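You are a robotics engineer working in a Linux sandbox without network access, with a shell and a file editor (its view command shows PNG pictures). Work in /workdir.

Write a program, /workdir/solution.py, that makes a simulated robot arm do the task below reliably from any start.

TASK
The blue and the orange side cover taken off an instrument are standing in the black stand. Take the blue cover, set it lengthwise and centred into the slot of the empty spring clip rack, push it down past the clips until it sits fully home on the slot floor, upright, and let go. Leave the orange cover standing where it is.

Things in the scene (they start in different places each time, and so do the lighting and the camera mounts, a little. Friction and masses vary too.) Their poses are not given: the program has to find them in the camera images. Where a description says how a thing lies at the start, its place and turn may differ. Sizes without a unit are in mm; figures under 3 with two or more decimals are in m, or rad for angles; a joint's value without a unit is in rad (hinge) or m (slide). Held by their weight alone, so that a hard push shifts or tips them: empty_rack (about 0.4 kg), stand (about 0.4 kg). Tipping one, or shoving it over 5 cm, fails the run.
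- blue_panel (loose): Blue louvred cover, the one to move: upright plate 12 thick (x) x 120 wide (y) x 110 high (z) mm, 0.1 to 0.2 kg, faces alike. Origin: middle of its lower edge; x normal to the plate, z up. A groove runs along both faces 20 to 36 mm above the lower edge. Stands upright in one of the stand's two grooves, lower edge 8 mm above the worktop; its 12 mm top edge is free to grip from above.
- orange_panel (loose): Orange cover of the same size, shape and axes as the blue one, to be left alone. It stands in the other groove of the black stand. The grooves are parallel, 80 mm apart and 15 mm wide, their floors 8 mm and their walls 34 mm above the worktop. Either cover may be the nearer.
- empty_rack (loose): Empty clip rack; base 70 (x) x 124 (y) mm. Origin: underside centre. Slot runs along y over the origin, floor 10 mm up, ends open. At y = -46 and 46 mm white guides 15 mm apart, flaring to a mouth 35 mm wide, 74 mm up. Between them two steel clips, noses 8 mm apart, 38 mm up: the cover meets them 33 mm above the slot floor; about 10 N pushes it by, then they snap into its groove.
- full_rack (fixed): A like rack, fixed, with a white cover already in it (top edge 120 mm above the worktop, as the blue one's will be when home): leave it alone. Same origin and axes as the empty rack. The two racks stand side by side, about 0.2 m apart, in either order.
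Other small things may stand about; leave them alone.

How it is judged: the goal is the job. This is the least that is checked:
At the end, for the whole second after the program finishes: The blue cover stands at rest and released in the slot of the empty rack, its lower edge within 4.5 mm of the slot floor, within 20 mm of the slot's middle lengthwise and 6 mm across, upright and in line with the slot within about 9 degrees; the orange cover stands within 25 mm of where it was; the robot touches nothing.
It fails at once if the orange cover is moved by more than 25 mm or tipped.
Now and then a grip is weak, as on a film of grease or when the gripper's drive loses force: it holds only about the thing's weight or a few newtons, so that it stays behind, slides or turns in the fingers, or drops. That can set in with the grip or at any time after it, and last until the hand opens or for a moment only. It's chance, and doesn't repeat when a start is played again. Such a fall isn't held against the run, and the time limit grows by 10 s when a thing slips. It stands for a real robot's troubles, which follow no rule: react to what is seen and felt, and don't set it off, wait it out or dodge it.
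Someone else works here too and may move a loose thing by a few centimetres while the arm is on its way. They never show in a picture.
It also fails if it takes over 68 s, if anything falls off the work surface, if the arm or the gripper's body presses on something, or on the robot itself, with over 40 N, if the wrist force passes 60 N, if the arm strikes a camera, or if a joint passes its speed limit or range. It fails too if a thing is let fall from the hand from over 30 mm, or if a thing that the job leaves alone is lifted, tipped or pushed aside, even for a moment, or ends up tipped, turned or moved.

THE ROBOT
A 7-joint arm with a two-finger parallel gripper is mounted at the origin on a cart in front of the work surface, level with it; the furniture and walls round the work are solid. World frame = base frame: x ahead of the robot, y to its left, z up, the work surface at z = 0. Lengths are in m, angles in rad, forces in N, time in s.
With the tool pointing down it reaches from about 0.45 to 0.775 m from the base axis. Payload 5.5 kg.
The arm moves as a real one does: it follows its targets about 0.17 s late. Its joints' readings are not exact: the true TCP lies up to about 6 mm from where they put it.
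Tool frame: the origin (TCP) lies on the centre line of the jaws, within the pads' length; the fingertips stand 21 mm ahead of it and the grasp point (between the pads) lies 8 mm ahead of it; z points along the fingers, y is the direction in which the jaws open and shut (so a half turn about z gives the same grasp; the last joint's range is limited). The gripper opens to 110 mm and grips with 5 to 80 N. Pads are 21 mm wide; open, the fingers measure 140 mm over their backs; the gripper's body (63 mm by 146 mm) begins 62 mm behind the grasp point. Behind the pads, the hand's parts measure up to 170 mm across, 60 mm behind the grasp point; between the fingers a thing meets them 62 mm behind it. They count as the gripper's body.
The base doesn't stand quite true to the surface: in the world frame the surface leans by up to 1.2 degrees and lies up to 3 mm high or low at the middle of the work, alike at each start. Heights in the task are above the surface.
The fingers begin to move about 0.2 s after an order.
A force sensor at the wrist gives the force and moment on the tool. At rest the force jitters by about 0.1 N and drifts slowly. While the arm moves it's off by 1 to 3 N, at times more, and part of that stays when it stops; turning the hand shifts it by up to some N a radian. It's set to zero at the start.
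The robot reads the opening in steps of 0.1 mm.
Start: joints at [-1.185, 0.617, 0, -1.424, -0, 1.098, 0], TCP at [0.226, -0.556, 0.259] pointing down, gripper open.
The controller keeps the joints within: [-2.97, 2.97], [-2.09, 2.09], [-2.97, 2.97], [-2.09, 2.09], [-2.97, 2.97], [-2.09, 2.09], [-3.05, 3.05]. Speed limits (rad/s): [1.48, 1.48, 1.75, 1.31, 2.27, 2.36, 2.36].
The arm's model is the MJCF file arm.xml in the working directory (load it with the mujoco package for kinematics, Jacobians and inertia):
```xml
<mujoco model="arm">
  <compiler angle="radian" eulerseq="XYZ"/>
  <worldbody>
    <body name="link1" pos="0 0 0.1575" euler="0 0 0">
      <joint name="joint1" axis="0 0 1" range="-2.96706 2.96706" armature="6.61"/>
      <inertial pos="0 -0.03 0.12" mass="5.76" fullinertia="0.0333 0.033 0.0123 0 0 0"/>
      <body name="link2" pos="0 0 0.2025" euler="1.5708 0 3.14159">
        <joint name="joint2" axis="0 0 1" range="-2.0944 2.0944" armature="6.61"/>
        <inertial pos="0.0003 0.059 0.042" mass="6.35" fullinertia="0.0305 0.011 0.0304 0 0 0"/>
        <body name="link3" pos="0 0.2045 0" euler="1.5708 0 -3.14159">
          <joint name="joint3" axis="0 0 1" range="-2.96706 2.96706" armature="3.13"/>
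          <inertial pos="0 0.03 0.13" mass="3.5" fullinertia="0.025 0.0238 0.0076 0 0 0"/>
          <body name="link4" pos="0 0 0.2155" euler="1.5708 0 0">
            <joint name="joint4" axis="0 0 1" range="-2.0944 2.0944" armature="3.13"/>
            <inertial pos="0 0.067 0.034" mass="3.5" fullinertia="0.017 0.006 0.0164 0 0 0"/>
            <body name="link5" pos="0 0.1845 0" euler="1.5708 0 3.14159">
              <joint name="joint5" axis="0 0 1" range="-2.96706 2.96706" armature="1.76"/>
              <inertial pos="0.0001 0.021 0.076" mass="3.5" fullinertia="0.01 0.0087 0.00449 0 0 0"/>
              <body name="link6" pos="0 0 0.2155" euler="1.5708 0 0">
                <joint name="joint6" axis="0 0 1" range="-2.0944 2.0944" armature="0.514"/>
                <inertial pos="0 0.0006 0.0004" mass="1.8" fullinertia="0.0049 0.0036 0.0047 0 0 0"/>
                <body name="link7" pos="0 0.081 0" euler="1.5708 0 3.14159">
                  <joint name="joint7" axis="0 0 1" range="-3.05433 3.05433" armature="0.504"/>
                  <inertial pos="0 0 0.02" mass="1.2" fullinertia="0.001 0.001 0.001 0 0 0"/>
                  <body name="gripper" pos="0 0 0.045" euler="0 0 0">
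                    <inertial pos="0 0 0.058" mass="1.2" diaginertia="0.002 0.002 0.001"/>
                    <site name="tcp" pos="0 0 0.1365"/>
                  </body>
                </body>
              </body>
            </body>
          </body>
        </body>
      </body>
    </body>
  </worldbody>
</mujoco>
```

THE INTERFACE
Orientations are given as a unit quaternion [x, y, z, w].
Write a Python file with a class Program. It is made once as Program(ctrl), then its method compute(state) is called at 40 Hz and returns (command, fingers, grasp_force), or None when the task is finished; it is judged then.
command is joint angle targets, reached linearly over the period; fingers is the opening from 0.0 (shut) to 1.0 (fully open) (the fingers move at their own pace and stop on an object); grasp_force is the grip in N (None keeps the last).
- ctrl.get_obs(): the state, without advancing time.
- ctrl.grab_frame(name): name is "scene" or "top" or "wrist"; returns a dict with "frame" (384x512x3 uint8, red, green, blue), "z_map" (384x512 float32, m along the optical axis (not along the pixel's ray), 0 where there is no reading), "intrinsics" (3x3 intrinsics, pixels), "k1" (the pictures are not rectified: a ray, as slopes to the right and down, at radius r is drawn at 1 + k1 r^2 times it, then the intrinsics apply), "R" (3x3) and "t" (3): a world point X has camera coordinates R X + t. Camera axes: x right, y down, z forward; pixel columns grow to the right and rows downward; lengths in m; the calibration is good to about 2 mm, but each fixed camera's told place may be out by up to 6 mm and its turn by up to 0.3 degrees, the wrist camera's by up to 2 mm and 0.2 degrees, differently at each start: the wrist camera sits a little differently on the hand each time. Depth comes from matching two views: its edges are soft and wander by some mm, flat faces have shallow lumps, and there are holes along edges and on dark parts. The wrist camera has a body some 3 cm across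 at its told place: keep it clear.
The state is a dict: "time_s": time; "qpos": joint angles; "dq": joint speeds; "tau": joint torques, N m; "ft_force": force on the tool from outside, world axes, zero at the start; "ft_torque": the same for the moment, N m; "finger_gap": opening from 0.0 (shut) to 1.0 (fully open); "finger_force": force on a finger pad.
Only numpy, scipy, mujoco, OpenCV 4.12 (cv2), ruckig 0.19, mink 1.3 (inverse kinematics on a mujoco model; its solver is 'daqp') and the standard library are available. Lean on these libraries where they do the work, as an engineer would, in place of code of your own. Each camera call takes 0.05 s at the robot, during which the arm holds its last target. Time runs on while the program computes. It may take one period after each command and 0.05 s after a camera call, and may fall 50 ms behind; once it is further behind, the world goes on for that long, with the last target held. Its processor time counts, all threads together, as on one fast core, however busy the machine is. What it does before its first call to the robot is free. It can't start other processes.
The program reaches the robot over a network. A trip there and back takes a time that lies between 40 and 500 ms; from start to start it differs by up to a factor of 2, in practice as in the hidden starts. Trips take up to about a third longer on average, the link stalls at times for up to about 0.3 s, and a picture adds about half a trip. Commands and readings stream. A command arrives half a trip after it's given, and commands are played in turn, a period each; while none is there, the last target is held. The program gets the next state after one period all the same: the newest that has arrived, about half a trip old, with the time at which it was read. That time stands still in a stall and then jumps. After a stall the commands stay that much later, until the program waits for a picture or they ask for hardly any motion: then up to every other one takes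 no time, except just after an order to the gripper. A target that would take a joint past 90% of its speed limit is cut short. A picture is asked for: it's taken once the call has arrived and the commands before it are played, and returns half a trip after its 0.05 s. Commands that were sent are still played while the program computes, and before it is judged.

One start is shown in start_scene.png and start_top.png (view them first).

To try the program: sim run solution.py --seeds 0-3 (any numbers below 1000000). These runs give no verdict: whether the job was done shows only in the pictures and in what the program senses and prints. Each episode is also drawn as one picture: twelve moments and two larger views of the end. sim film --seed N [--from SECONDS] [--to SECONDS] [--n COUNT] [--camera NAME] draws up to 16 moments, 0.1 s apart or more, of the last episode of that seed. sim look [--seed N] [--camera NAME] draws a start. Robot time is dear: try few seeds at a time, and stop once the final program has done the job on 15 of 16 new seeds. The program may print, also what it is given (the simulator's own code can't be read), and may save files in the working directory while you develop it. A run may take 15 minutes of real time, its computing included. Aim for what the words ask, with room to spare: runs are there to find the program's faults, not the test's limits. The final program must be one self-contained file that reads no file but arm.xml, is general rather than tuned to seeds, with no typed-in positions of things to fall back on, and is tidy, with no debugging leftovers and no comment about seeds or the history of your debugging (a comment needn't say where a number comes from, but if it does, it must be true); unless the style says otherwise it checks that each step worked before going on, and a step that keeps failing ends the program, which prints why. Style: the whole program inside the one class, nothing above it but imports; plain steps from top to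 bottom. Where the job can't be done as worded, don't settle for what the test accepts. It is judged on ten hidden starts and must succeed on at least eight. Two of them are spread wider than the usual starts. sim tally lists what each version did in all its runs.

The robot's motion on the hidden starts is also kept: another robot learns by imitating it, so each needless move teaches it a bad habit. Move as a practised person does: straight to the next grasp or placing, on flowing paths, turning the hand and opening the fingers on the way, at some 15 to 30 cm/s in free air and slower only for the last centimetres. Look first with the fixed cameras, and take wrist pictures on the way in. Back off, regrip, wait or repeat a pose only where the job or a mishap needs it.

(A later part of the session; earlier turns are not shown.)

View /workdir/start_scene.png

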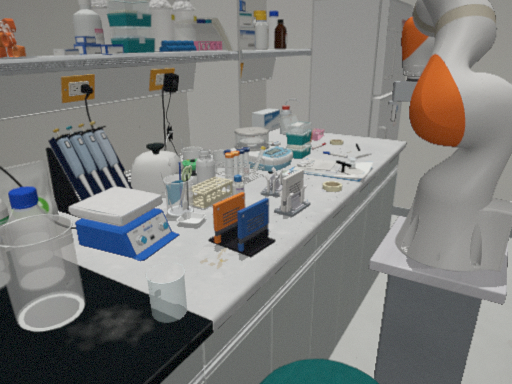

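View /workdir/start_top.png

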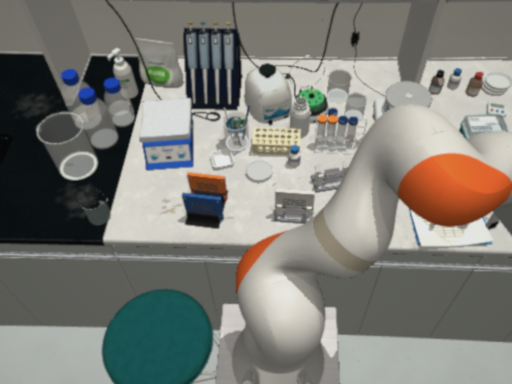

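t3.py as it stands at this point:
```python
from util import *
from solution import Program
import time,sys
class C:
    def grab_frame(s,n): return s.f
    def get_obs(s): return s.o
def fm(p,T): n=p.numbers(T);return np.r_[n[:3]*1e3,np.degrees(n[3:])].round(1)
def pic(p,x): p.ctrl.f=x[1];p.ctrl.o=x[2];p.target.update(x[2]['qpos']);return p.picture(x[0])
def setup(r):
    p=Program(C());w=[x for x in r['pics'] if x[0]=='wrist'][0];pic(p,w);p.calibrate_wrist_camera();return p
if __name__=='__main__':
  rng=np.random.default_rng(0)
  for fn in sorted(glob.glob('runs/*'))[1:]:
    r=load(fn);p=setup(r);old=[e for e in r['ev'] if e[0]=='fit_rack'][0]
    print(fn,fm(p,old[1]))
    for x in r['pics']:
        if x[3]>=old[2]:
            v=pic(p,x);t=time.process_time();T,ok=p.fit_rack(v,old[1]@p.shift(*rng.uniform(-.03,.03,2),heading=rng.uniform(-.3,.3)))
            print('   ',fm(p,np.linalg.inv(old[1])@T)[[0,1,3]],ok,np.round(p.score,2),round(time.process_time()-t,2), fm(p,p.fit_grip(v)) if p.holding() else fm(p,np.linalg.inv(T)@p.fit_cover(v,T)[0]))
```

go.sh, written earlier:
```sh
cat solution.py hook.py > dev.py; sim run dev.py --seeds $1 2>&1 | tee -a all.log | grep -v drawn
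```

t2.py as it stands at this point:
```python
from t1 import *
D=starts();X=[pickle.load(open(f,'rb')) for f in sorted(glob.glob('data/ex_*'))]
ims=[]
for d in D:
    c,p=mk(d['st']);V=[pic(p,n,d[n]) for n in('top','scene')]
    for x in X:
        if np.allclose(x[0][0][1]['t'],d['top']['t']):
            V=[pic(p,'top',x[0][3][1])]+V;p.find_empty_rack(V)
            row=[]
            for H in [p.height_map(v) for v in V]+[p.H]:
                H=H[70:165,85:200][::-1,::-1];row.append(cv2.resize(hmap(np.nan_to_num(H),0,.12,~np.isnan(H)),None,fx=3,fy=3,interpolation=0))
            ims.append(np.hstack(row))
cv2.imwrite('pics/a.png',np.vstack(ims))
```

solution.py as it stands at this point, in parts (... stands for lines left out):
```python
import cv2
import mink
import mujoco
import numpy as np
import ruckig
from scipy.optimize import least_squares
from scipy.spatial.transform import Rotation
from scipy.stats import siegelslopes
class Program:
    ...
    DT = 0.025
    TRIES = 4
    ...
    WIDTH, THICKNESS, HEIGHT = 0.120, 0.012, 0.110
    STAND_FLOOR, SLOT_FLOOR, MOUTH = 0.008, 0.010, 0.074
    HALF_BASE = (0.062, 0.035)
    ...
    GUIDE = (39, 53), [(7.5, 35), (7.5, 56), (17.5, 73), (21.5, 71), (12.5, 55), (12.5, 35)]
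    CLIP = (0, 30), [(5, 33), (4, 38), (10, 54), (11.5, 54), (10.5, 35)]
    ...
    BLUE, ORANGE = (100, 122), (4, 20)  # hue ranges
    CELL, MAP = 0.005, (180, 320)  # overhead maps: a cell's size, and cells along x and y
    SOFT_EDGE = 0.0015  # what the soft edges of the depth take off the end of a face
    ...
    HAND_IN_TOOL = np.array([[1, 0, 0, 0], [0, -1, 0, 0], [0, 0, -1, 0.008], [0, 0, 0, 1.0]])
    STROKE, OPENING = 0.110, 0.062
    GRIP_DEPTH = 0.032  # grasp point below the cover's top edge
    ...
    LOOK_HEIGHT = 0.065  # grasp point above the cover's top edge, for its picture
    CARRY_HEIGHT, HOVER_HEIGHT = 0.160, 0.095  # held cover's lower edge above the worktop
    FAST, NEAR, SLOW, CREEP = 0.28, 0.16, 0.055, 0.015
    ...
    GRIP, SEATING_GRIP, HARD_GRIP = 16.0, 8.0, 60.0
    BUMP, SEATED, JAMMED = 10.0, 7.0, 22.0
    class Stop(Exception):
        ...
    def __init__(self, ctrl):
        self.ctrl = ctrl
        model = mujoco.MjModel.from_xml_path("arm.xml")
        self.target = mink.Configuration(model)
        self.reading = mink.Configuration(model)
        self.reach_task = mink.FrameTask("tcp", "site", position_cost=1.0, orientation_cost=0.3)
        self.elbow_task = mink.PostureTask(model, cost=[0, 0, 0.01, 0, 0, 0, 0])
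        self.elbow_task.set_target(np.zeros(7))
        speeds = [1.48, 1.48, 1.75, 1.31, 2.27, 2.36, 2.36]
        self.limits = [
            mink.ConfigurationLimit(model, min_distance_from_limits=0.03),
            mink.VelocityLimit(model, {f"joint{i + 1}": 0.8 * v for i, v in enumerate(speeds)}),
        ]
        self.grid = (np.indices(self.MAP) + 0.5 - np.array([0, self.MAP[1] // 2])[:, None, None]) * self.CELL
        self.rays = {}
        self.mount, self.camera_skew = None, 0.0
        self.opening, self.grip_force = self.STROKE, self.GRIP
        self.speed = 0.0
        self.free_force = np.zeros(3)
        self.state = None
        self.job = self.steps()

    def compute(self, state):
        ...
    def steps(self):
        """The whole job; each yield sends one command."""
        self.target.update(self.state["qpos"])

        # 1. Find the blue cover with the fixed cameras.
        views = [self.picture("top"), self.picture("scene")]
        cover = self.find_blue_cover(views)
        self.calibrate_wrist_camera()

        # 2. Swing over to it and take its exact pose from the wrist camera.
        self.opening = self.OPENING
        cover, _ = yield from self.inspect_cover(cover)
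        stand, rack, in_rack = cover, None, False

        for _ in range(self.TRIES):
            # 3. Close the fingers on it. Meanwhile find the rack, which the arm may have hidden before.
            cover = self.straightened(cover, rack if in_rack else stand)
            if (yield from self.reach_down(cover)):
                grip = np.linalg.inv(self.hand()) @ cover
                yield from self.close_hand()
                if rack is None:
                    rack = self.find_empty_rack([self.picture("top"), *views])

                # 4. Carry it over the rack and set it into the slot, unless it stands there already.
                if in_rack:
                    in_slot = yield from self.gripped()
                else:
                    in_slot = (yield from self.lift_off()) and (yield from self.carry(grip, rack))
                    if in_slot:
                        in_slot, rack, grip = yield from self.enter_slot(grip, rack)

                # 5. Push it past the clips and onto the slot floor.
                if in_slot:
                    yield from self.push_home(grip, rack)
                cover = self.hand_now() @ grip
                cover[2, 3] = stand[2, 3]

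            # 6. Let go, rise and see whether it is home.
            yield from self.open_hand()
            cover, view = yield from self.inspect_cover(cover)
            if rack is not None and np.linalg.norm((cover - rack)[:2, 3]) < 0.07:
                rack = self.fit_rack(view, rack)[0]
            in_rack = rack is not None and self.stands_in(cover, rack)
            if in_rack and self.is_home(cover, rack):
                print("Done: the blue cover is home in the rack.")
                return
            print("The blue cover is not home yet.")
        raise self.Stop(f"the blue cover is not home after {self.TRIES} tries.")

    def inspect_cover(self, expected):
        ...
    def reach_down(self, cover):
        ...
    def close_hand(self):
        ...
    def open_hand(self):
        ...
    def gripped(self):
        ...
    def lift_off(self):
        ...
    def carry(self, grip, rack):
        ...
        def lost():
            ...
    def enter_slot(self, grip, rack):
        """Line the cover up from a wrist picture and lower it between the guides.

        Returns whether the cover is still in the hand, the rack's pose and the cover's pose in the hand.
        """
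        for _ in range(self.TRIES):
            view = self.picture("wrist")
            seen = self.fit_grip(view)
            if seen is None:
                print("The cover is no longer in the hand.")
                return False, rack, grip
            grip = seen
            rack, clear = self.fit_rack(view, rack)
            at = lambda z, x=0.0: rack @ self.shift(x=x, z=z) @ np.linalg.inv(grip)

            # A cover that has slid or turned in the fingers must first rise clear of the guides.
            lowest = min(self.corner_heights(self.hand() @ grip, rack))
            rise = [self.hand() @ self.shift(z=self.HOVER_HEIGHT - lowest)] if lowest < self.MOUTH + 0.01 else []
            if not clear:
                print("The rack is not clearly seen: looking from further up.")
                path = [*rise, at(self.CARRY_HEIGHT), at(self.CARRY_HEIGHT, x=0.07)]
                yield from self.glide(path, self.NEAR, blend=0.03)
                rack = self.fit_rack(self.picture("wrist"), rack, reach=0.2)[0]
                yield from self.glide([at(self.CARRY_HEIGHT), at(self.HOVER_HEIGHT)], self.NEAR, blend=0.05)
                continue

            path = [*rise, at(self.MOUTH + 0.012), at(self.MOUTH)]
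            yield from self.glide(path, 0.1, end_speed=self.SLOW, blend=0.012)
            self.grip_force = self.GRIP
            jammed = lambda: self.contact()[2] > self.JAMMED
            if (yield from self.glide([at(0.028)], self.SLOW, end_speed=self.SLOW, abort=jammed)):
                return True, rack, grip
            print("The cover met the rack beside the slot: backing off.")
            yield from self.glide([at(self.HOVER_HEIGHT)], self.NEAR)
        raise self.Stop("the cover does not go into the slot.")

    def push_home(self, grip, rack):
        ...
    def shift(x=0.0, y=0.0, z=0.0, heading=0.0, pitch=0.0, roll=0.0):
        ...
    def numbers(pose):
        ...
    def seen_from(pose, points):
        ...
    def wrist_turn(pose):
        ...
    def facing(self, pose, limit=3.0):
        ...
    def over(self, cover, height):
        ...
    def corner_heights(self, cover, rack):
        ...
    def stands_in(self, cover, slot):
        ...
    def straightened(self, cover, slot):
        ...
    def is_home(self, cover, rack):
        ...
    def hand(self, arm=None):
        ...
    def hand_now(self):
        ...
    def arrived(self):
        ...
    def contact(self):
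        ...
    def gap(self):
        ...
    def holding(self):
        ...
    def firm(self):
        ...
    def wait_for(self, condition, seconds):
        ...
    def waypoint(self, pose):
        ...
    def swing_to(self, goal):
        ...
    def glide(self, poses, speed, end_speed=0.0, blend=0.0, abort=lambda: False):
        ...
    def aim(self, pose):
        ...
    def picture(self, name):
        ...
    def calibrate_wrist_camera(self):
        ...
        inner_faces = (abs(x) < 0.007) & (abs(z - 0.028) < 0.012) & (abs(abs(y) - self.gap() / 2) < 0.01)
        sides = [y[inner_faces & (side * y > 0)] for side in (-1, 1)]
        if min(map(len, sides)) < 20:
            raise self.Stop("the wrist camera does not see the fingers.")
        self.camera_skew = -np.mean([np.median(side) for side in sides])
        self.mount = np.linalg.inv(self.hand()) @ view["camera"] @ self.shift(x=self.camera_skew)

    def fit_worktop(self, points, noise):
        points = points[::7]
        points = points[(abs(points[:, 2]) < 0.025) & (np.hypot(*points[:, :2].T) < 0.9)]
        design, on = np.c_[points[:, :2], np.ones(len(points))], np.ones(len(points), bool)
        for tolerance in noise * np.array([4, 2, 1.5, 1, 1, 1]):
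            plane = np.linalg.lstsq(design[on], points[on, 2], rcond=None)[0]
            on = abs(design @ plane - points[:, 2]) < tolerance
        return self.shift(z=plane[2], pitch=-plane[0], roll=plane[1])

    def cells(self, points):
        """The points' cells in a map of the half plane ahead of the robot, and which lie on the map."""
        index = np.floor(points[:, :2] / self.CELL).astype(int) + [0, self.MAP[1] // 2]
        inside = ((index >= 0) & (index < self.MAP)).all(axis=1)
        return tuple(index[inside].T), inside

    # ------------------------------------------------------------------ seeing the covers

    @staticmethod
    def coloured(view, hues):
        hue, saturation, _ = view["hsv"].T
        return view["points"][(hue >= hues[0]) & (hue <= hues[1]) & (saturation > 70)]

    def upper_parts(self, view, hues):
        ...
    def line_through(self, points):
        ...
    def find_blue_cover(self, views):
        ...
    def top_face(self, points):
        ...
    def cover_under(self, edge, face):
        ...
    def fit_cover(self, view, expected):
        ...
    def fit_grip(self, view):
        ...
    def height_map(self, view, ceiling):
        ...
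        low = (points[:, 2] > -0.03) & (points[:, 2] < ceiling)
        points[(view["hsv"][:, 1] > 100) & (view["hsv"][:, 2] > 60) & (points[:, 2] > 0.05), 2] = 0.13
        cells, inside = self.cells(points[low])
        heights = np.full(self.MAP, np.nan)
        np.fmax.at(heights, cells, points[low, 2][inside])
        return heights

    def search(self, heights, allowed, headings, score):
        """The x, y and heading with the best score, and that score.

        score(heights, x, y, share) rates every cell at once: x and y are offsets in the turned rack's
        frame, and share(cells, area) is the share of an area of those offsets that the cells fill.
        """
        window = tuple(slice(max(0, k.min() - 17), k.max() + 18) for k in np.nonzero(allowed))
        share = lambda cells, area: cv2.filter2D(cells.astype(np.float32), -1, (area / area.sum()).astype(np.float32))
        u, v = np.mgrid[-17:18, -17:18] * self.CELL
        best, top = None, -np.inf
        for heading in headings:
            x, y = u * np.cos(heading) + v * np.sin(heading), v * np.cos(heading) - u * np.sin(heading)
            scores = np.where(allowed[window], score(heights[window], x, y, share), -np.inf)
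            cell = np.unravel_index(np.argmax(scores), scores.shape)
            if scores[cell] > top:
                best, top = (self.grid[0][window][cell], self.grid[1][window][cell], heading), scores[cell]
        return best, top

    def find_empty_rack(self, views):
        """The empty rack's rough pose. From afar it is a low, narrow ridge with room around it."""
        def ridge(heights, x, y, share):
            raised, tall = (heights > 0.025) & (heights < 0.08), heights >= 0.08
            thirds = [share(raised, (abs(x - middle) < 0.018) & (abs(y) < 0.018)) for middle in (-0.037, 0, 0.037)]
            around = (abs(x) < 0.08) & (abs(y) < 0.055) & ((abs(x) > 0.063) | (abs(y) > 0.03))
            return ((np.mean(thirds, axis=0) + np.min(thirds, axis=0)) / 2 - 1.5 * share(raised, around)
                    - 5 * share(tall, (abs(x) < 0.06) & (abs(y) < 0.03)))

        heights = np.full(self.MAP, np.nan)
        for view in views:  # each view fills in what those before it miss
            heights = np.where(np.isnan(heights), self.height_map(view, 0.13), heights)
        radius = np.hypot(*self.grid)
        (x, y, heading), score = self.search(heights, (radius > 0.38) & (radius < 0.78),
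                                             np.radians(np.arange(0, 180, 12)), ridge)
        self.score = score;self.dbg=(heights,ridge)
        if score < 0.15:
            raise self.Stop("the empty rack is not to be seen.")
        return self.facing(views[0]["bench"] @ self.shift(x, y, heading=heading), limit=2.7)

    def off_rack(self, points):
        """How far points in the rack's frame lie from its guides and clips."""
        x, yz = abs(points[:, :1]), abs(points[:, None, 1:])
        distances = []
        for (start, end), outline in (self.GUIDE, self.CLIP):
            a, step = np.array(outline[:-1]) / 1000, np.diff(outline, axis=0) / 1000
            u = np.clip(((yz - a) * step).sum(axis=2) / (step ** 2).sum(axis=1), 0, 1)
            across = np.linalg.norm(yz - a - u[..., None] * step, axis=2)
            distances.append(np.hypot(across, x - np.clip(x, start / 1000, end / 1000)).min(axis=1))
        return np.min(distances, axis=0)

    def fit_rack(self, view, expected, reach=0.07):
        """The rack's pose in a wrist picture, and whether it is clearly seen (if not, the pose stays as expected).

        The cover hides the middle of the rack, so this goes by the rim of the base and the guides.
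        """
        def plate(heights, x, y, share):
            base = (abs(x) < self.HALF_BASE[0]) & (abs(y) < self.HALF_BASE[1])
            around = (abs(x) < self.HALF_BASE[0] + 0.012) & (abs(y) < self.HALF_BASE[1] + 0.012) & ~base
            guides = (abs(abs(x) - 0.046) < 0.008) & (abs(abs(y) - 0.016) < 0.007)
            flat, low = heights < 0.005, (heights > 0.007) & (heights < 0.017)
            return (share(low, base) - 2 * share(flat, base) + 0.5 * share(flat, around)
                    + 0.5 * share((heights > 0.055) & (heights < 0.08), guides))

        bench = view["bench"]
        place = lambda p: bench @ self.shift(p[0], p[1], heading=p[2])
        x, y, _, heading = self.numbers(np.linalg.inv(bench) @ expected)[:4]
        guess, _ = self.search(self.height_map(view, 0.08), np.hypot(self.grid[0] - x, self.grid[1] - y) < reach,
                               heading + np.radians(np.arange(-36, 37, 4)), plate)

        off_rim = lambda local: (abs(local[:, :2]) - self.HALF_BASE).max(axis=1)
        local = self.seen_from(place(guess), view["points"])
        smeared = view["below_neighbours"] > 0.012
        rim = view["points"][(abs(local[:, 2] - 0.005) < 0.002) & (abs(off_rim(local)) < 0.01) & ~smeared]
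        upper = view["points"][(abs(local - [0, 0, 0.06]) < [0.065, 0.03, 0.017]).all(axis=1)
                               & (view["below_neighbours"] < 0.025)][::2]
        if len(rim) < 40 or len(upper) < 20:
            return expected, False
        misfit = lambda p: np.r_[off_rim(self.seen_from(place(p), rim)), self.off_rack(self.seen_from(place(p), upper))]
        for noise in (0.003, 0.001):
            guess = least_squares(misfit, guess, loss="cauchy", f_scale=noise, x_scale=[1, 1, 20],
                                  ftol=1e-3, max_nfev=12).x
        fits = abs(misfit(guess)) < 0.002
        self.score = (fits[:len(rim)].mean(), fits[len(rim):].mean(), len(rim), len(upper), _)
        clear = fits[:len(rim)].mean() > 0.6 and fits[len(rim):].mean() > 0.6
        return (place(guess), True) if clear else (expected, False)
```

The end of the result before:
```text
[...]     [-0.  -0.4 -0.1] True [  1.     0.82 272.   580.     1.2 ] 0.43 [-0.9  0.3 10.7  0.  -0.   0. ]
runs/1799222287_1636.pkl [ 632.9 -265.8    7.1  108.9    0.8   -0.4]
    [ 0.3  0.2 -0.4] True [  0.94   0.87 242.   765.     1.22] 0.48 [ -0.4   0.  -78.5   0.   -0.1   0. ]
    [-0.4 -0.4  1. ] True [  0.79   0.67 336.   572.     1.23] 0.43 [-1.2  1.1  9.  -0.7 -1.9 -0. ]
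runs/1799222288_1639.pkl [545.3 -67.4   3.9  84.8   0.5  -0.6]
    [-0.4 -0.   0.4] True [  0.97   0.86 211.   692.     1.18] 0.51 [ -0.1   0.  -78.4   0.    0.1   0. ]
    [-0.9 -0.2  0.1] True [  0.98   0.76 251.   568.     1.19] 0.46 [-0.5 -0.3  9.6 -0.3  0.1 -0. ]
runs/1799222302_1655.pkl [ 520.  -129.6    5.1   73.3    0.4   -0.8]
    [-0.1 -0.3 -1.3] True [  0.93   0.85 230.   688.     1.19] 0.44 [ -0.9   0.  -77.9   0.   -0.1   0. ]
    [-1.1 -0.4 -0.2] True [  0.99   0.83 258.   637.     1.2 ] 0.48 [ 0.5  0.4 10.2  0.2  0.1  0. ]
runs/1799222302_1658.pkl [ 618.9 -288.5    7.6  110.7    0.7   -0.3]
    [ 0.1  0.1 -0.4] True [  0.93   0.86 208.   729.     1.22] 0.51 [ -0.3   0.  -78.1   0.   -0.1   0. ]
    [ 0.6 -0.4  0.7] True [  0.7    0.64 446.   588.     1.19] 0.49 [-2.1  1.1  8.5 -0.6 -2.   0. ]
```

```bash
cd /workdir; python - <<'E'
s=open('solution.py').read()
a=s.index("    def fit_worktop");b=s.index("    def cells")
s=s[:a]+'''    def fit_worktop(self, points, noise):
        """The plane with the most points on it and the fewest below it, which rules out flat things lying about."""
        points = points[::23]
        points = points[(abs(points[:, 2]) < 0.025) & (np.hypot(*points[:, :2].T) < 0.9)]
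        if len(points) < 100:
            raise self.Stop("a camera does not see the worktop.")
        design, z = np.c_[points[:, :2], np.ones(len(points))], points[:, 2]
        triples = np.random.default_rng(0).integers(len(points), size=(150, 3))
        planes = (np.linalg.pinv(design[triples]) @ z[triples, None])[..., 0]
        above = z - planes @ design.T
        plane = planes[np.argmax((abs(above) < noise).sum(axis=1) - (above < -2 * noise).sum(axis=1))]
        for _ in range(3):
            on = abs(design @ plane - z) < noise
            plane = np.linalg.lstsq(design[on], z[on], rcond=None)[0]
        return self.shift(z=plane[2], pitch=-plane[0], roll=plane[1])

'''+s[b:]
s=s.replace("np.arange(-36, 37, 4)","np.arange(-36, 37, 6)")
open('solution.py','w').write(s)
E
export OMP_NUM_THREADS=1 OPENBLAS_NUM_THREADS=1 OPENCV_FOR_THREADS_NUM=1; python t3.py
cat > t4.py <<'E'
from t3 import *
fs=sorted(glob.glob('runs/*'))[int(sys.argv[1]):]
for fn in fs:
    r=load(fn);p=setup(r);true=[e for e in r['ev'] if e[0]=='fit_rack']
    if not true: continue
    true=true[0][1]
    F=[x for x in r['pics'] if x[0]!='wrist'][:3];V=[pic(p,x) for x in F];out=[]
    for S in ([V[2],V[0],V[1]],[V[1]]):
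        try:p.find_empty_rack(S)
        except p.Stop:pass
        H,ridge=p.dbg;d=np.hypot(p.grid[0]-true[0,3],p.grid[1]-true[1,3]);R=abs(np.hypot(*p.grid)-.58)<.2;hs=np.radians(np.arange(0,180,12))
        a=p.search(H,d<.05,hs,ridge);b=p.search(H,(d>.07)&R,hs,ridge)
        out+=[f"true {a[1]:.2f} err {(np.array(a[0][:2])-true[:2,3])*1e3//1} {np.degrees(a[0][2]-p.numbers(true)[3]):.0f} false {b[1]:.2f} {np.round(b[0],2)}"]
    print(fn[-8:],fm(p,true)[:2],*out,sep=' | ')
E
python t4.py 1
```

```text
runs/1799222261_1574.pkl [ 442.3 -168.4    4.3  104.7    0.7   -0.5]
    [ 0.1  0.1 -0.2] True [  0.93   0.87 198.   723.     1.23] 0.12 [ -0.5   0.  -77.9   0.   -0.    0. ]
    [-0.1 -0.8  0.1] True [  0.99   0.82 248.   573.     1.2 ] 0.1 [-1.1  0.2 10.  -0.1 -0.   0. ]
runs/1799222261_1575.pkl [479.4  60.7   1.6  75.5   0.3  -0.7]
    [-0.1  0.1  0.1] True [  0.98   0.86 254.   855.     1.24] 0.12 [ -0.9   0.  -78.    0.   -0.1   0. ]
    [-0.4 -0.1  0.1] True [  1.     0.81 263.   572.     1.2 ] 0.1 [-1.6 -0.2 10.  -0.1  0.   0. ]
runs/1799222261_1580.pkl [ 562.9 -275.9    6.   109.5    0.9   -0.2]
    [ 0.5  0.2 -0.4] True [  0.95   0.85 184.   666.     1.19] 0.12 [ -0.3   0.  -77.9   0.   -0.1   0. ]
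    [-13.7  -0.2  -0. ] True [  0.96   0.83 280.   669.     1.2 ] 0.11 [12.4  0.2 10.2 -0.   0.  -0. ]
runs/1799222261_1581.pkl [596.4 -48.7   2.3  82.1   0.4  -0.8]
    [-0.5  0.  -0.3] True [  0.84   0.88 173.   693.     1.05] 0.1 [ -1.1   0.  -77.5   0.    0.    0. ]
    [ 0.  -0.4 -0.1] True [  1.     0.82 275.   580.     1.21] 0.1 [-1.   0.3 10.7  0.  -0.  -0. ]
runs/1799222287_1636.pkl [ 632.9 -265.8    7.1  108.9    0.8   -0.4]
    [ 0.4  0.2 -0.4] True [  0.94   0.87 244.   765.     1.21] 0.1 [ -0.4   0.  -78.5   0.   -0.1   0. ]
    [-0.5 -0.  -0.1] True [  0.99   0.75 252.   574.     1.25] 0.09 [-0.9 -0.4  9.5  0.4  0.   0. ]
runs/1799222288_1639.pkl [545.3 -67.4   3.9  84.8   0.5  -0.6]
    [-0.4 -0.   0.4] True [  0.97   0.86 211.   692.     1.15] 0.12 [ -0.1   0.  -78.4   0.    0.1   0. ]
    [-0.9 -0.2  0.1] True [  0.98   0.77 251.   568.     1.19] 0.12 [-0.5 -0.3  9.6 -0.3  0.1  0. ]
runs/1799222302_1655.pkl [ 520.  -129.6    5.1   73.3    0.4   -0.8]
    [-0.1 -0.3 -1.3] True [  0.93   0.85 230.   688.     1.17] 0.11 [ -0.9   0.  -77.9   0.   -0.1   0. ]
    [-1.2 -0.4 -0.2] True [  0.99   0.83 257.   637.     1.2 ] 0.11 [ 0.6  0.3 10.2  0.2  0.1 -0. ]
runs/1799222302_1658.pkl [ 618.9 -288.5    7.6  110.7    0.7   -0.3]
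    [-0.   0.1 -0.4] True [  0.92   0.86 208.   728.     1.2 ] 0.13 [ -0.3   0.  -78.1   0.   -0.1   0. ]
    [-0.3 -0.1 -0.3] True [  1.     0.83 252.   594.     1.19] 0.11 [-0.8 -0.3 10.   0.4  0.1  0. ]
1574.pkl | [ 442.3 -168.4] | true 0.74 err [ 5. -5.] 3 false 0.37 [ 0.46 -0.49  2.72] | true 0.19 err [ -5. -15.] -9 false 0.31 [0.76 0.03 2.09]
1575.pkl | [479.4  60.7] | true 0.73 err [3. 6.] -3 false 0.45 [0.76 0.08 0.  ] | true 0.48 err [ 3. -4.] -3 false 0.29 [ 0.69 -0.37  1.26]
1580.pkl | [ 562.9 -275.9] | true 0.72 err [ 9. -2.] -2 false 0.43 [0.44 0.57 0.  ] | true 0.14 err [-1. -7.] -2 false 0.29 [0.76 0.01 2.3 ]
1581.pkl | [596.4 -48.7] | true 0.54 err [ 11. -14.] -10 false 0.36 [0.76 0.07 0.  ] | true 0.33 err [ 11. -39.] 14 false 0.29 [0.75 0.05 2.51]
1636.pkl | [ 632.9 -265.8] | true 0.64 err [-6. -7.] -1 false 0.33 [ 0.45 -0.49  2.51] | true 0.09 err [-16.  38.] -1 false 0.25 [0.74 0.05 2.3 ]
1639.pkl | [545.3 -67.4] | true 0.63 err [-3. -6.] 11 false 0.29 [ 0.74 -0.01  1.88] | true 0.27 err [  7. -16.] 11 false 0.29 [0.74 0.03 1.68]
1655.pkl | [ 520.  -129.6] | true 0.66 err [ 7. -8.] -1 false 0.37 [0.76 0.07 0.  ] | true 0.40 err [ 7. -3.] -1 false 0.26 [0.76 0.05 2.51]
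1658.pkl | [ 618.9 -288.5] | true 0.47 err [3. 5.] -3 false 0.48 [0.76 0.07 0.  ] | true 0.12 err [-17.  20.] 9 false 0.27 [ 0.68 -0.35  0.84]
```

```bash
cd /workdir; python - <<'E'
s=open('solution.py').read()
def rep(a,b):
    global s
    assert s.count(a)==1,(a,s.count(a));s=s.replace(a,b)
rep('''        radius = np.hypot(*self.grid)
''','''        heights = np.where(np.isnan(heights), cv2.dilate(np.nan_to_num(heights), np.ones((2, 2), np.uint8)), heights)
        standing = cv2.morphologyEx((heights > 0.025).astype(np.uint8), cv2.MORPH_CLOSE, np.ones((3, 3), np.uint8))
        bulky = cv2.morphologyEx(standing, cv2.MORPH_OPEN, cv2.getStructuringElement(cv2.MORPH_ELLIPSE, (13, 13)))
        heights[bulky > 0] = 0.13  # too broad to be the rack
        radius = np.hypot(*self.grid)
''')
open('solution.py','w').write(s)
E
export OMP_NUM_THREADS=1 OPENBLAS_NUM_THREADS=1 OPENCV_FOR_THREADS_NUM=1; python t4.py 1; cat > t5.py <<'E'
from t3 import *
ims=[]
for fn in sorted(glob.glob('runs/*'))[int(sys.argv[1]):][:12]:
    r=load(fn);p=setup(r)
    F=[x for x in r['pics'] if x[0]!='wrist'][:3];V=[pic(p,x) for x in F];p.find_empty_rack([V[2],V[0],V[1]]);H=p.dbg[0][65:175,50:280][::-1,::-1]
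    ims.append(cv2.resize(hmap(np.nan_to_num(H),0,.13,~np.isnan(H)),None,fx=3,fy=3,interpolation=0))
cv2.imwrite('pics/a.png',np.vstack([np.hstack(ims[i:i+2]) for i in range(0,len(ims)-1,2)]))
E
python t5.py 1
```

View /workdir/pics/a.png

```text
1574.pkl | [ 442.3 -168.4] | true 0.79 err [ 10. -10.] 3 false 0.42 [ 0.47 -0.49  2.51] | true 0.41 err [  0. -15.] -9 false 0.40 [ 0.44 -0.6   2.09]
1575.pkl | [479.4  60.7] | true 0.78 err [3. 6.] -3 false 0.34 [ 0.46 -0.48  2.72] | true 0.19 err [18. 31.] -75 false 0.40 [ 0.44 -0.54  1.47]
1580.pkl | [ 562.9 -275.9] | true 0.79 err [14. -2.] -2 false 0.27 [ 0.46 -0.48  2.51] | true 0.32 err [  4. -12.] -2 false 0.38 [ 0.45 -0.53  1.47]
1581.pkl | [596.4 -48.7] | true 0.65 err [ 21. -14.] -22 false 0.33 [ 0.45 -0.49  2.72] | true 0.45 err [ 16. -29.] 2 false 0.35 [ 0.61 -0.12  1.88]
1636.pkl | [ 632.9 -265.8] | true 0.86 err [-6. -7.] -1 false 0.34 [ 0.46 -0.49  2.51] | true 0.35 err [-6.  3.] -1 false 0.38 [ 0.46 -0.49  2.72]
1639.pkl | [545.3 -67.4] | true 0.64 err [ 2. -1.] -1 false 0.28 [ 0.46 -0.49  2.93] | true 0.50 err [ 7. 14.] 11 false 0.47 [ 0.58 -0.14  2.09]
1655.pkl | [ 520.  -129.6] | true 0.68 err [ 7. -8.] -1 false 0.28 [0.61 0.12 1.47] | true 0.63 err [ 12. -13.] -1 false 0.26 [ 0.46 -0.55  1.68]
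1658.pkl | [ 618.9 -288.5] | true 0.71 err [ 8. -5.] 9 false 0.23 [ 0.45 -0.54  1.26] | true 0.39 err [ -7. -10.] 9 false 0.37 [ 0.44 -0.54  1.68]
```

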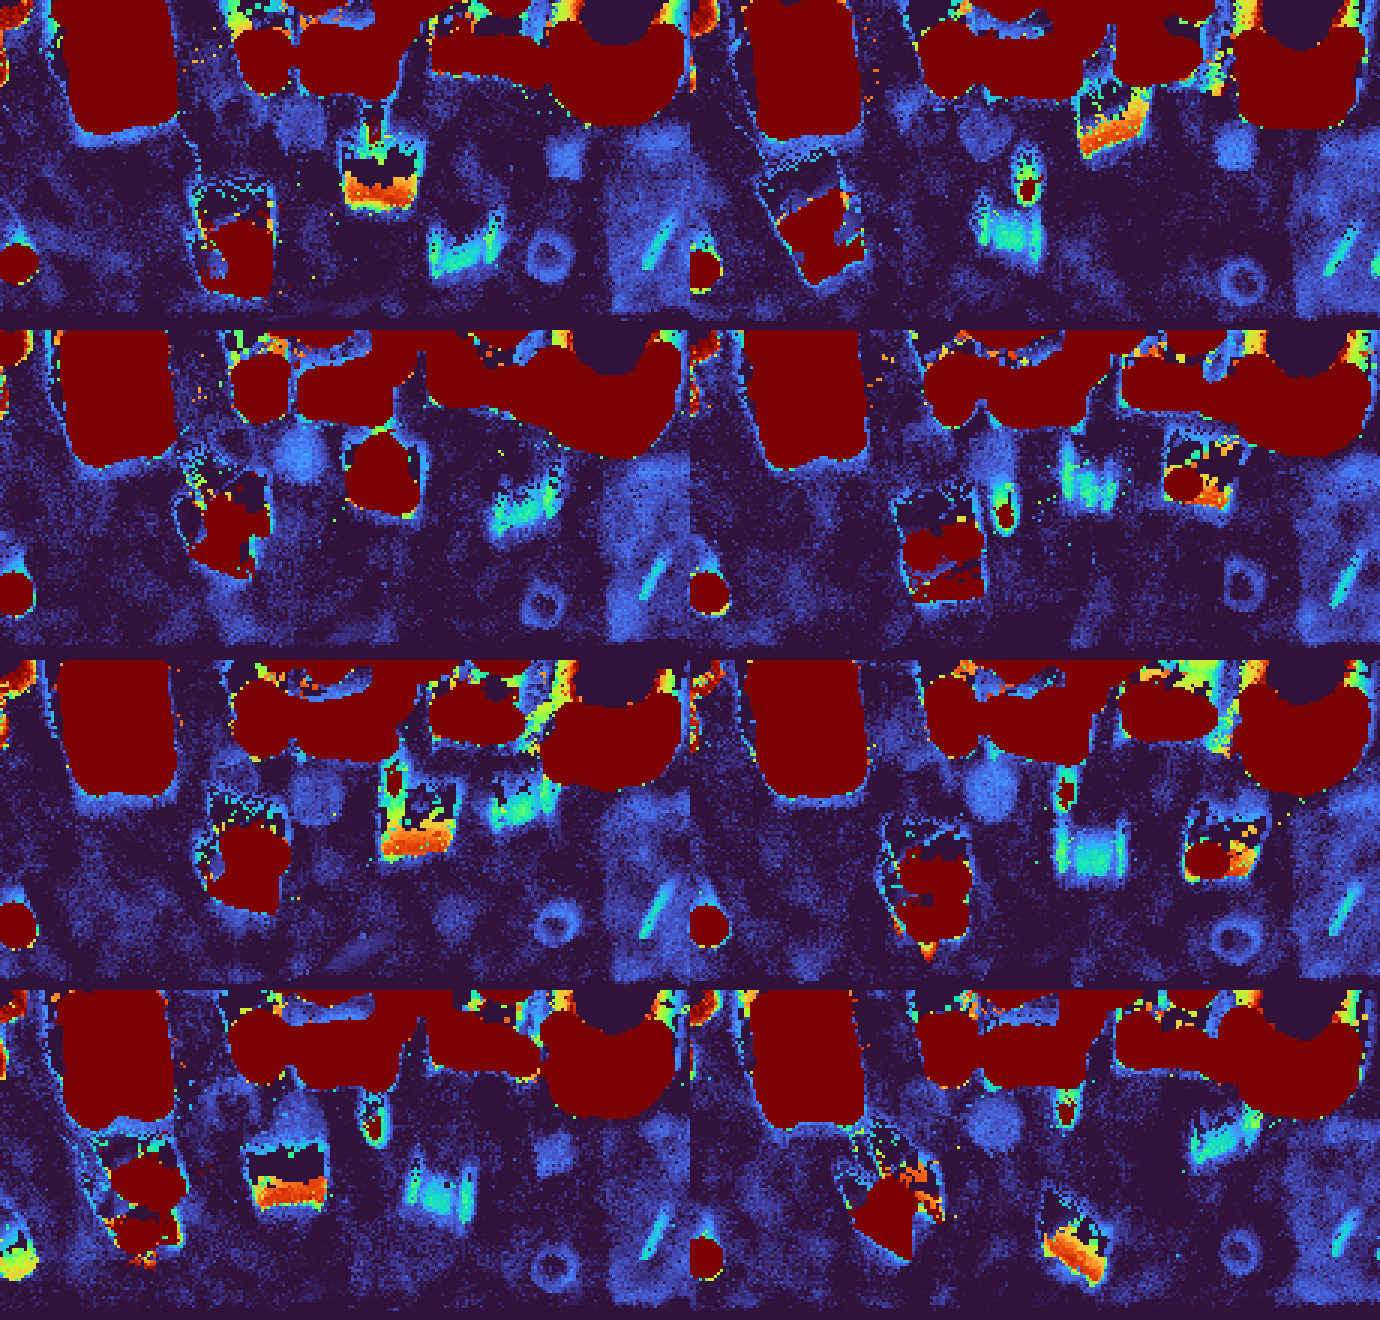

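```bash
cd /workdir; python - <<'E'
s=open('solution.py').read()
def rep(a,b):
    global s
    assert s.count(a)==1,(a,s.count(a));s=s.replace(a,b)
a=s.index("    def find_empty_rack");b=s.index("    def off_rack")
s=s[:a]+'''    def find_empty_rack(self):
        """The empty rack's rough pose, with a new top picture. From afar it is a low, narrow ridge with room around."""
        views = [self.picture("top"), *self.first_views]
        heights = np.full(self.MAP, np.nan)
        for view in views:  # each view fills in what those before it miss
            heights = np.where(np.isnan(heights), self.height_map(view, 0.13), heights)
        heights = np.where(np.isnan(heights), cv2.dilate(np.nan_to_num(heights), np.ones((2, 2), np.uint8)), heights)
        raised, tall = (heights > 0.025) & (heights < 0.08), heights >= 0.08
        solid = cv2.morphologyEx((raised | tall).astype(np.uint8), cv2.MORPH_CLOSE, np.ones((3, 3), np.uint8))
        broad = cv2.morphologyEx(solid, cv2.MORPH_OPEN, cv2.getStructuringElement(cv2.MORPH_ELLIPSE, (13, 13)))

        def ridge(x, y, share):
            thirds = [share(raised, (abs(x - middle) < 0.018) & (abs(y) < 0.018)) for middle in (-0.037, 0, 0.037)]
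            around = (abs(x) < 0.08) & (abs(y) < 0.055) & ((abs(x) > 0.063) | (abs(y) > 0.03))
            return ((np.mean(thirds, axis=0) + np.min(thirds, axis=0)) / 2 - 1.5 * share(raised, around)
                    - share(5 * tall + 0.5 * broad, (abs(x) < 0.06) & (abs(y) < 0.03)))

        (x, y, heading), score = self.search(self.rack_area, np.radians(np.arange(0, 180, 12)), ridge)
        self.score = score;self.dbg=(heights,ridge)
        if score < 0.15:
            raise self.Stop("the empty rack is not to be seen.")
        return self.facing(views[0]["bench"] @ self.shift(x, y, heading=heading), limit=2.7)

'''+s[b:]
rep('''    def search(self, heights, allowed, headings, score):
        """The x, y and heading with the best score, and that score.

        score(heights, x, y, share) rates every cell at once: x and y are offsets in the turned rack's
        frame, and share(cells, area) is the share of an area of those offsets that the cells fill.
''','''    def around(self, pose, radius):
        return np.hypot(self.grid[0] - pose[0, 3], self.grid[1] - pose[1, 3]) < radius

    def search(self, allowed, headings, score):
        """Among the allowed cells, the x, y and heading with the best score, and that score.

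        score(x, y, share) rates every cell at once: x and y are offsets in the turned rack's frame,
        and share(marks, area) is the mean of a map of marks over an area of those offsets.
''')
rep('''share = lambda cells, area: cv2.filter2D(cells.astype(np.float32), -1, (area / area.sum()).astype(np.float32))''',
'''share = lambda marks, area: cv2.filter2D(np.float32(marks[window]), -1, np.float32(area / area.sum()))''')
rep("score(heights[window], x, y, share)","score(x, y, share)")
rep('''        def plate(heights, x, y, share):
''','''        heights = self.height_map(view, 0.08)
        flat, low, high = heights < 0.005, (heights > 0.007) & (heights < 0.017), (heights > 0.055) & (heights < 0.08)

        def plate(x, y, share):
''')
rep('''            flat, low = heights < 0.005, (heights > 0.007) & (heights < 0.017)
            return (share(low, base) - 2 * share(flat, base) + 0.5 * share(flat, around)
                    + 0.5 * share((heights > 0.055) & (heights < 0.08), guides))
''','''            return share(low, base) - 2 * share(flat, base) + 0.5 * share(flat, around) + 0.5 * share(high, guides)
''')
rep('''        x, y, _, heading = self.numbers(np.linalg.inv(bench) @ expected)[:4]
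        guess, _ = self.search(self.height_map(view, 0.08), np.hypot(self.grid[0] - x, self.grid[1] - y) < reach,
                               heading + np.radians(np.arange(-36, 37, 6)), plate)
''','''        headings = self.numbers(expected)[3] + np.radians(np.arange(-36, 37, 6))
        guess, _ = self.search(self.around(expected, reach), headings, plate)
''')
rep('''        views = [self.picture("top"), self.picture("scene")]
        cover = self.find_blue_cover(views)
''','''        self.first_views = [self.picture("top"), self.picture("scene")]
        cover = self.find_blue_cover(self.first_views)
''')
rep('self.find_empty_rack([self.picture("top"), *views])','self.find_empty_rack()')
rep("        self.rays = {}\n","        self.rack_area = self.around(np.eye(4), 0.78) & ~self.around(np.eye(4), 0.38)  # within the arm's reach\n        self.rays, self.first_views = {}, []\n")
rep('''                rack = self.fit_rack(self.picture("wrist"), rack, reach=0.2)[0]
''','''                rack, clear = self.fit_rack(self.picture("wrist"), rack, reach=0.15)
                if not clear:
                    self.rack_area &= ~self.around(rack, 0.07)
                    rack = self.find_empty_rack()
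''')
open('solution.py','w').write(s)
t=open('t4.py').read()
t=t.replace("try:p.find_empty_rack(S)","p.first_views=S[1:];p.picture=lambda n:S[0]\n        try:p.find_empty_rack()").replace("p.search(H,","p.search(")
open('t4.py','w').write(t)
E
export OMP_NUM_THREADS=1 OPENBLAS_NUM_THREADS=1 OPENCV_FOR_THREADS_NUM=1; python t4.py 1; mkdir -p old; mv runs/* old/;  sh go.sh 2,8-14 || true
```

```text
1574.pkl | [ 442.3 -168.4] | true 0.79 err [ 10. -10.] 3 false 0.42 [ 0.47 -0.49  2.51] | true 0.41 err [  0. -15.] -9 false 0.40 [ 0.44 -0.6   2.09]
1575.pkl | [479.4  60.7] | true 0.78 err [3. 6.] -3 false 0.34 [ 0.46 -0.48  2.72] | true 0.50 err [ 8. -4.] 9 false 0.40 [ 0.44 -0.54  1.47]
1580.pkl | [ 562.9 -275.9] | true 0.79 err [14. -2.] -2 false 0.40 [0.44 0.57 0.  ] | true 0.32 err [  4. -12.] -2 false 0.38 [ 0.45 -0.53  1.47]
1581.pkl | [596.4 -48.7] | true 0.65 err [ 21. -14.] -22 false 0.33 [ 0.45 -0.49  2.72] | true 0.45 err [ 16. -29.] 2 false 0.35 [ 0.61 -0.12  1.88]
1636.pkl | [ 632.9 -265.8] | true 0.75 err [-6. -7.] -1 false 0.34 [ 0.46 -0.49  2.51] | true 0.24 err [-6.  3.] -1 false 0.38 [ 0.46 -0.49  2.72]
1639.pkl | [545.3 -67.4] | true 0.64 err [ 2. -1.] -1 false 0.28 [ 0.46 -0.49  2.93] | true 0.50 err [ 7. 14.] 11 false 0.47 [ 0.58 -0.14  2.09]
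1655.pkl | [ 520.  -129.6] | true 0.68 err [ 7. -8.] -1 false 0.28 [0.61 0.12 1.47] | true 0.63 err [ 12. -13.] -1 false 0.26 [ 0.46 -0.55  1.68]
1658.pkl | [ 618.9 -288.5] | true 0.57 err [ 8. -5.] 9 false 0.25 [0.43 0.57 0.  ] | true 0.26 err [-12.   0.] -3 false 0.37 [ 0.44 -0.54  1.68]
seed 2: ran (16.03 s, 0.39 s of it while the program computed)
  peaks (forces smoothed over 0.04 s; joint_speed as a share of its limit): {'wrist_N': 18.88, 'joint_speed': 0.4}; upsets: ['empty_rack was moved 19 mm at 9.8 s']
  printed:
       runs/1799222714_1920.pkl
      [0.6] find_blue_cover [557.5, 201.9, 12.3, 65.2, 0.4, -0.8]  
      [5.0] fit_cover [559.2, 204.5, 8.5, 71.6, 0.3, -0.6] True 
      [6.4] find_empty_rack [577.4, -282.5, 11.2, 120.0, 0.9, -0.0]  0.73
      [10.2] fit_grip [-0.2, 0.0, -77.9, 0.0, -0.1, 0.0]  
      [10.2] fit_rack [578.0, -285.1, 6.5, 108.8, 0.9, -0.2] True [  0.98   0.8  213.   208.     0.82]
      [14.5] fit_cover [578.3, -285.4, 16.6, 108.5, 0.9, -0.2] True 
      [14.5] fit_rack [578.1, -284.9, 6.4, 108.8, 0.9, -0.2] True [  0.97   0.83 272.   633.     1.21]
    The cover is -0.8 mm along the slot, 0.0 mm across, 0.2 mm up.
    Done: the blue cover is home in the rack.
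seed 8: ran (16.45 s, 0.41 s of it while the program computed)
  peaks (forces smoothed over 0.04 s; joint_speed as a share of its limit): {'wrist_N': 19.58, 'joint_speed': 0.44}; upsets: ['empty_rack was moved 16 mm at 10.3 s']
  printed:
       runs/1799222714_1924.pkl
      [0.7] find_blue_cover [408.7, 294.0, 9.3, 108.3, 0.8, 0.1]  
      [5.4] fit_cover [413.5, 298.3, 7.3, 108.0, 0.4, -0.2] True 
      [6.8] find_empty_rack [632.5, -197.5, 8.4, 84.0, 0.7, -0.2]  0.6
      [10.7] fit_grip [-0.3, 0.0, -78.0, 0.0, -0.2, 0.0]  
      [10.7] fit_rack [634.3, -172.4, 6.2, 80.2, 0.5, -0.6] True [  0.97   0.68 142.   120.     0.56]
      [14.9] fit_cover [633.7, -172.5, 16.2, 80.3, 0.5, -0.6] True 
      [14.9] fit_rack [634.3, -172.6, 6.1, 79.9, 0.5, -0.6] True [  0.99   0.78 261.   654.     1.23]
    The cover is -0.1 mm along the slot, 0.5 mm across, 0.1 mm up.
    Done: the blue cover is home in the rack.
seed 9: ran (15.1 s, 0.45 s of it while the program computed)
  peaks (forces smoothed over 0.04 s; joint_speed as a share of its limit): {'wrist_N': 19.81, 'joint_speed': 0.48}; upsets: ['empty_rack was moved 22 mm at 8.9 s']
  printed:
       runs/1799222714_1923.pkl
      [0.6] find_blue_cover [481.2, 150.4, 7.1, 87.1, 0.7, -0.4]  
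      [4.7] fit_cover [478.6, 148.3, 9.5, 84.3, 0.5, -0.6] True 
      [6.1] find_empty_rack [657.5, -137.5, 4.0, 84.0, 0.8, -0.4]  0.62
      [9.3] fit_grip [0.2, 0.0, -78.2, 0.0, -0.1, 0.0]  
      [9.3] fit_rack [621.9, -149.1, 6.4, 83.3, 0.7, -0.7] True [  0.95   0.87 173.   804.     0.83]
      [13.6] fit_cover [621.5, -149.4, 16.2, 83.5, 0.7, -0.6] True 
      [13.6] fit_rack [622.2, -148.5, 6.3, 83.0, 0.7, -0.6] True [  0.98   0.82 279.   624.     1.18]
    The cover is -1.1 mm along the slot, 0.4 mm across, -0.0 mm up.
    Done: the blue cover is home in the rack.
seed 10: ran (15.76 s, 0.44 s of it while the program computed)
  peaks (forces smoothed over 0.04 s; joint_speed as a share of its limit): {'wrist_N': 17.11, 'joint_speed': 0.43}
  printed:
       runs/1799222714_1925.pkl
      [0.7] find_blue_cover [513.4, 112.0, 11.5, 51.9, 0.3, -0.5]  
      [4.8] fit_cover [524.7, 114.5, 8.6, 56.0, 0.1, -0.8] True 
      [6.4] find_empty_rack [637.5, -237.5, 7.7, 72.0, 0.5, -0.5]  0.72
      [9.8] fit_grip [-0.7, 0.0, -78.2, 0.0, 0.1, 0.0]  
      [9.8] fit_rack [630.3, -234.6, 5.8, 75.9, 0.6, -0.9] True [  0.99   0.74 247.   162.     0.79]
      [14.2] fit_cover [630.8, -234.6, 15.8, 76.0, 0.7, -0.8] True 
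      [14.2] fit_rack [630.6, -234.6, 5.8, 76.1, 0.6, -0.8] True [  0.98   0.82 276.   601.     1.18]
    The cover is 0.2 mm along the slot, -0.3 mm across, 0.1 mm up.
    Done: the blue cover is home in the rack.
seed 11: ran (16.62 s, 0.44 s of it while the program computed)
  peaks (forces smoothed over 0.04 s; joint_speed as a share of its limit): {'wrist_N': 17.76, 'joint_speed': 0.43}
  printed:
       runs/1799222733_1954.pkl
      [0.8] find_blue_cover [410.1, 183.9, 2.8, 67.4, 0.9, -0.3]  
      [5.4] fit_cover [421.4, 189.6, 8.6, 70.2, 0.1, -0.5] True 
      [6.9] find_empty_rack [412.5, -297.5, 2.8, 96.0, 1.0, -0.1]  0.81
      [10.7] fit_grip [-0.1, 0.0, -78.7, 0.0, -0.0, 0.0]  
      [10.7] fit_rack [412.8, -289.0, 7.2, 97.3, 0.9, -0.3] True [  0.97   0.82 231.   126.     0.69]
      [15.1] fit_cover [412.5, -288.7, 16.3, 97.4, 0.8, -0.3] True 
      [15.1] fit_rack [413.0, -288.7, 7.2, 96.5, 0.8, -0.3] True [  0.96   0.8  273.   640.     1.21]
    The cover is -0.1 mm along the slot, 0.4 mm across, -0.8 mm up.
    Done: the blue cover is home in the rack.
seed 12: ran (16.27 s, 0.35 s of it while the program computed)
  peaks (forces smoothed over 0.04 s; joint_speed as a share of its limit): {'wrist_N': 20.45, 'joint_speed': 0.4}
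  printed:
       runs/1799222737_1957.pkl
      [0.8] find_blue_cover [562.7, 170.3, 3.1, 83.7, 0.7, -0.7]  
      [5.5] fit_cover [564.5, 173.6, 10.6, 84.9, 0.4, -0.7] True 
      [6.9] find_empty_rack [447.5, -192.5, -1.0, 84.0, 0.6, -0.4]  0.82
      [10.4] fit_grip [-0.5, 0.0, -78.0, 0.0, -0.1, 0.0]  
      [10.4] fit_rack [436.5, -186.1, 5.8, 88.6, 0.7, -0.7] True [  0.98   0.77 219.   204.     0.72]
      [14.8] fit_cover [436.9, -186.4, 15.7, 88.5, 0.7, -0.7] True 
      [14.8] fit_rack [436.8, -186.2, 5.7, 88.6, 0.7, -0.7] True [  0.98   0.84 290.   611.     1.26]
    The cover is -0.2 mm along the slot, -0.2 mm across, 0.0 mm up.
    Done: the blue cover is home in the rack.
seed 13: ran (15.82 s, 0.44 s of it while the program computed)
  peaks (forces smoothed over 0.04 s; joint_speed as a share of its limit): {'wrist_N': 25.13, 'joint_speed': 0.41}; upsets: ['empty_rack was moved 32 mm at 2.6 s']
  printed:
       runs/1799222738_1960.pkl
      [0.6] find_blue_cover [494.8, 188.1, 13.8, 92.1, 0.9, -0.4]  
      [4.9] fit_cover [494.6, 186.5, 8.6, 91.5, 0.5, -0.4] True 
      [6.2] find_empty_rack [527.5, -312.5, 14.0, 96.0, 0.9, -0.2]  0.75
      [10.1] fit_grip [-0.2, 0.0, -77.7, 0.0, -0.0, 0.0]  
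      [10.1] fit_rack [514.9, -314.8, 6.5, 90.8, 0.9, -0.5] True [  0.97   0.86 231.   184.     0.73]
      [14.3] fit_cover [514.9, -314.7, 17.1, 90.7, 0.9, -0.5] True 
      [14.3] fit_rack [514.9, -314.4, 6.5, 90.8, 0.9, -0.5] True [  1.     0.85 271.   646.     1.2 ]
    The cover is -0.4 mm along the slot, -0.1 mm across, 0.6 mm up.
    Done: the blue cover is home in the rack.
seed 14: ran (15.26 s, 0.45 s of it while the program computed)
  peaks (forces smoothed over 0.04 s; joint_speed as a share of its limit): {'wrist_N': 24.21, 'joint_speed': 0.41}
  printed:
       runs/1799222738_1963.pkl
      [0.6] find_blue_cover [460.0, 302.1, -0.2, 121.3, 1.2, 0.1]  
      [5.2] fit_cover [462.5, 292.7, 7.9, 120.2, 0.6, -0.3] True 
      [6.6] find_empty_rack [537.5, -2.5, -3.5, 84.0, 0.8, -0.6]  0.75
      [9.7] fit_grip [0.0, 0.0, -78.1, 0.0, -0.2, 0.0]  
      [9.7] fit_rack [524.1, -12.3, 3.7, 79.6, 0.5, -0.8] True [  0.98   0.83 253.   334.     0.9 ]
      [13.8] fit_cover [524.6, -11.5, 13.5, 79.7, 0.5, -0.8] True 
      [13.8] fit_rack [524.4, -12.0, 3.6, 79.4, 0.5, -0.8] True [  1.     0.83 277.   593.     1.22]
    The cover is 0.3 mm along the slot, -0.2 mm across, -0.1 mm up.
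    Done: the blue cover is home in the rack.
8 run
```

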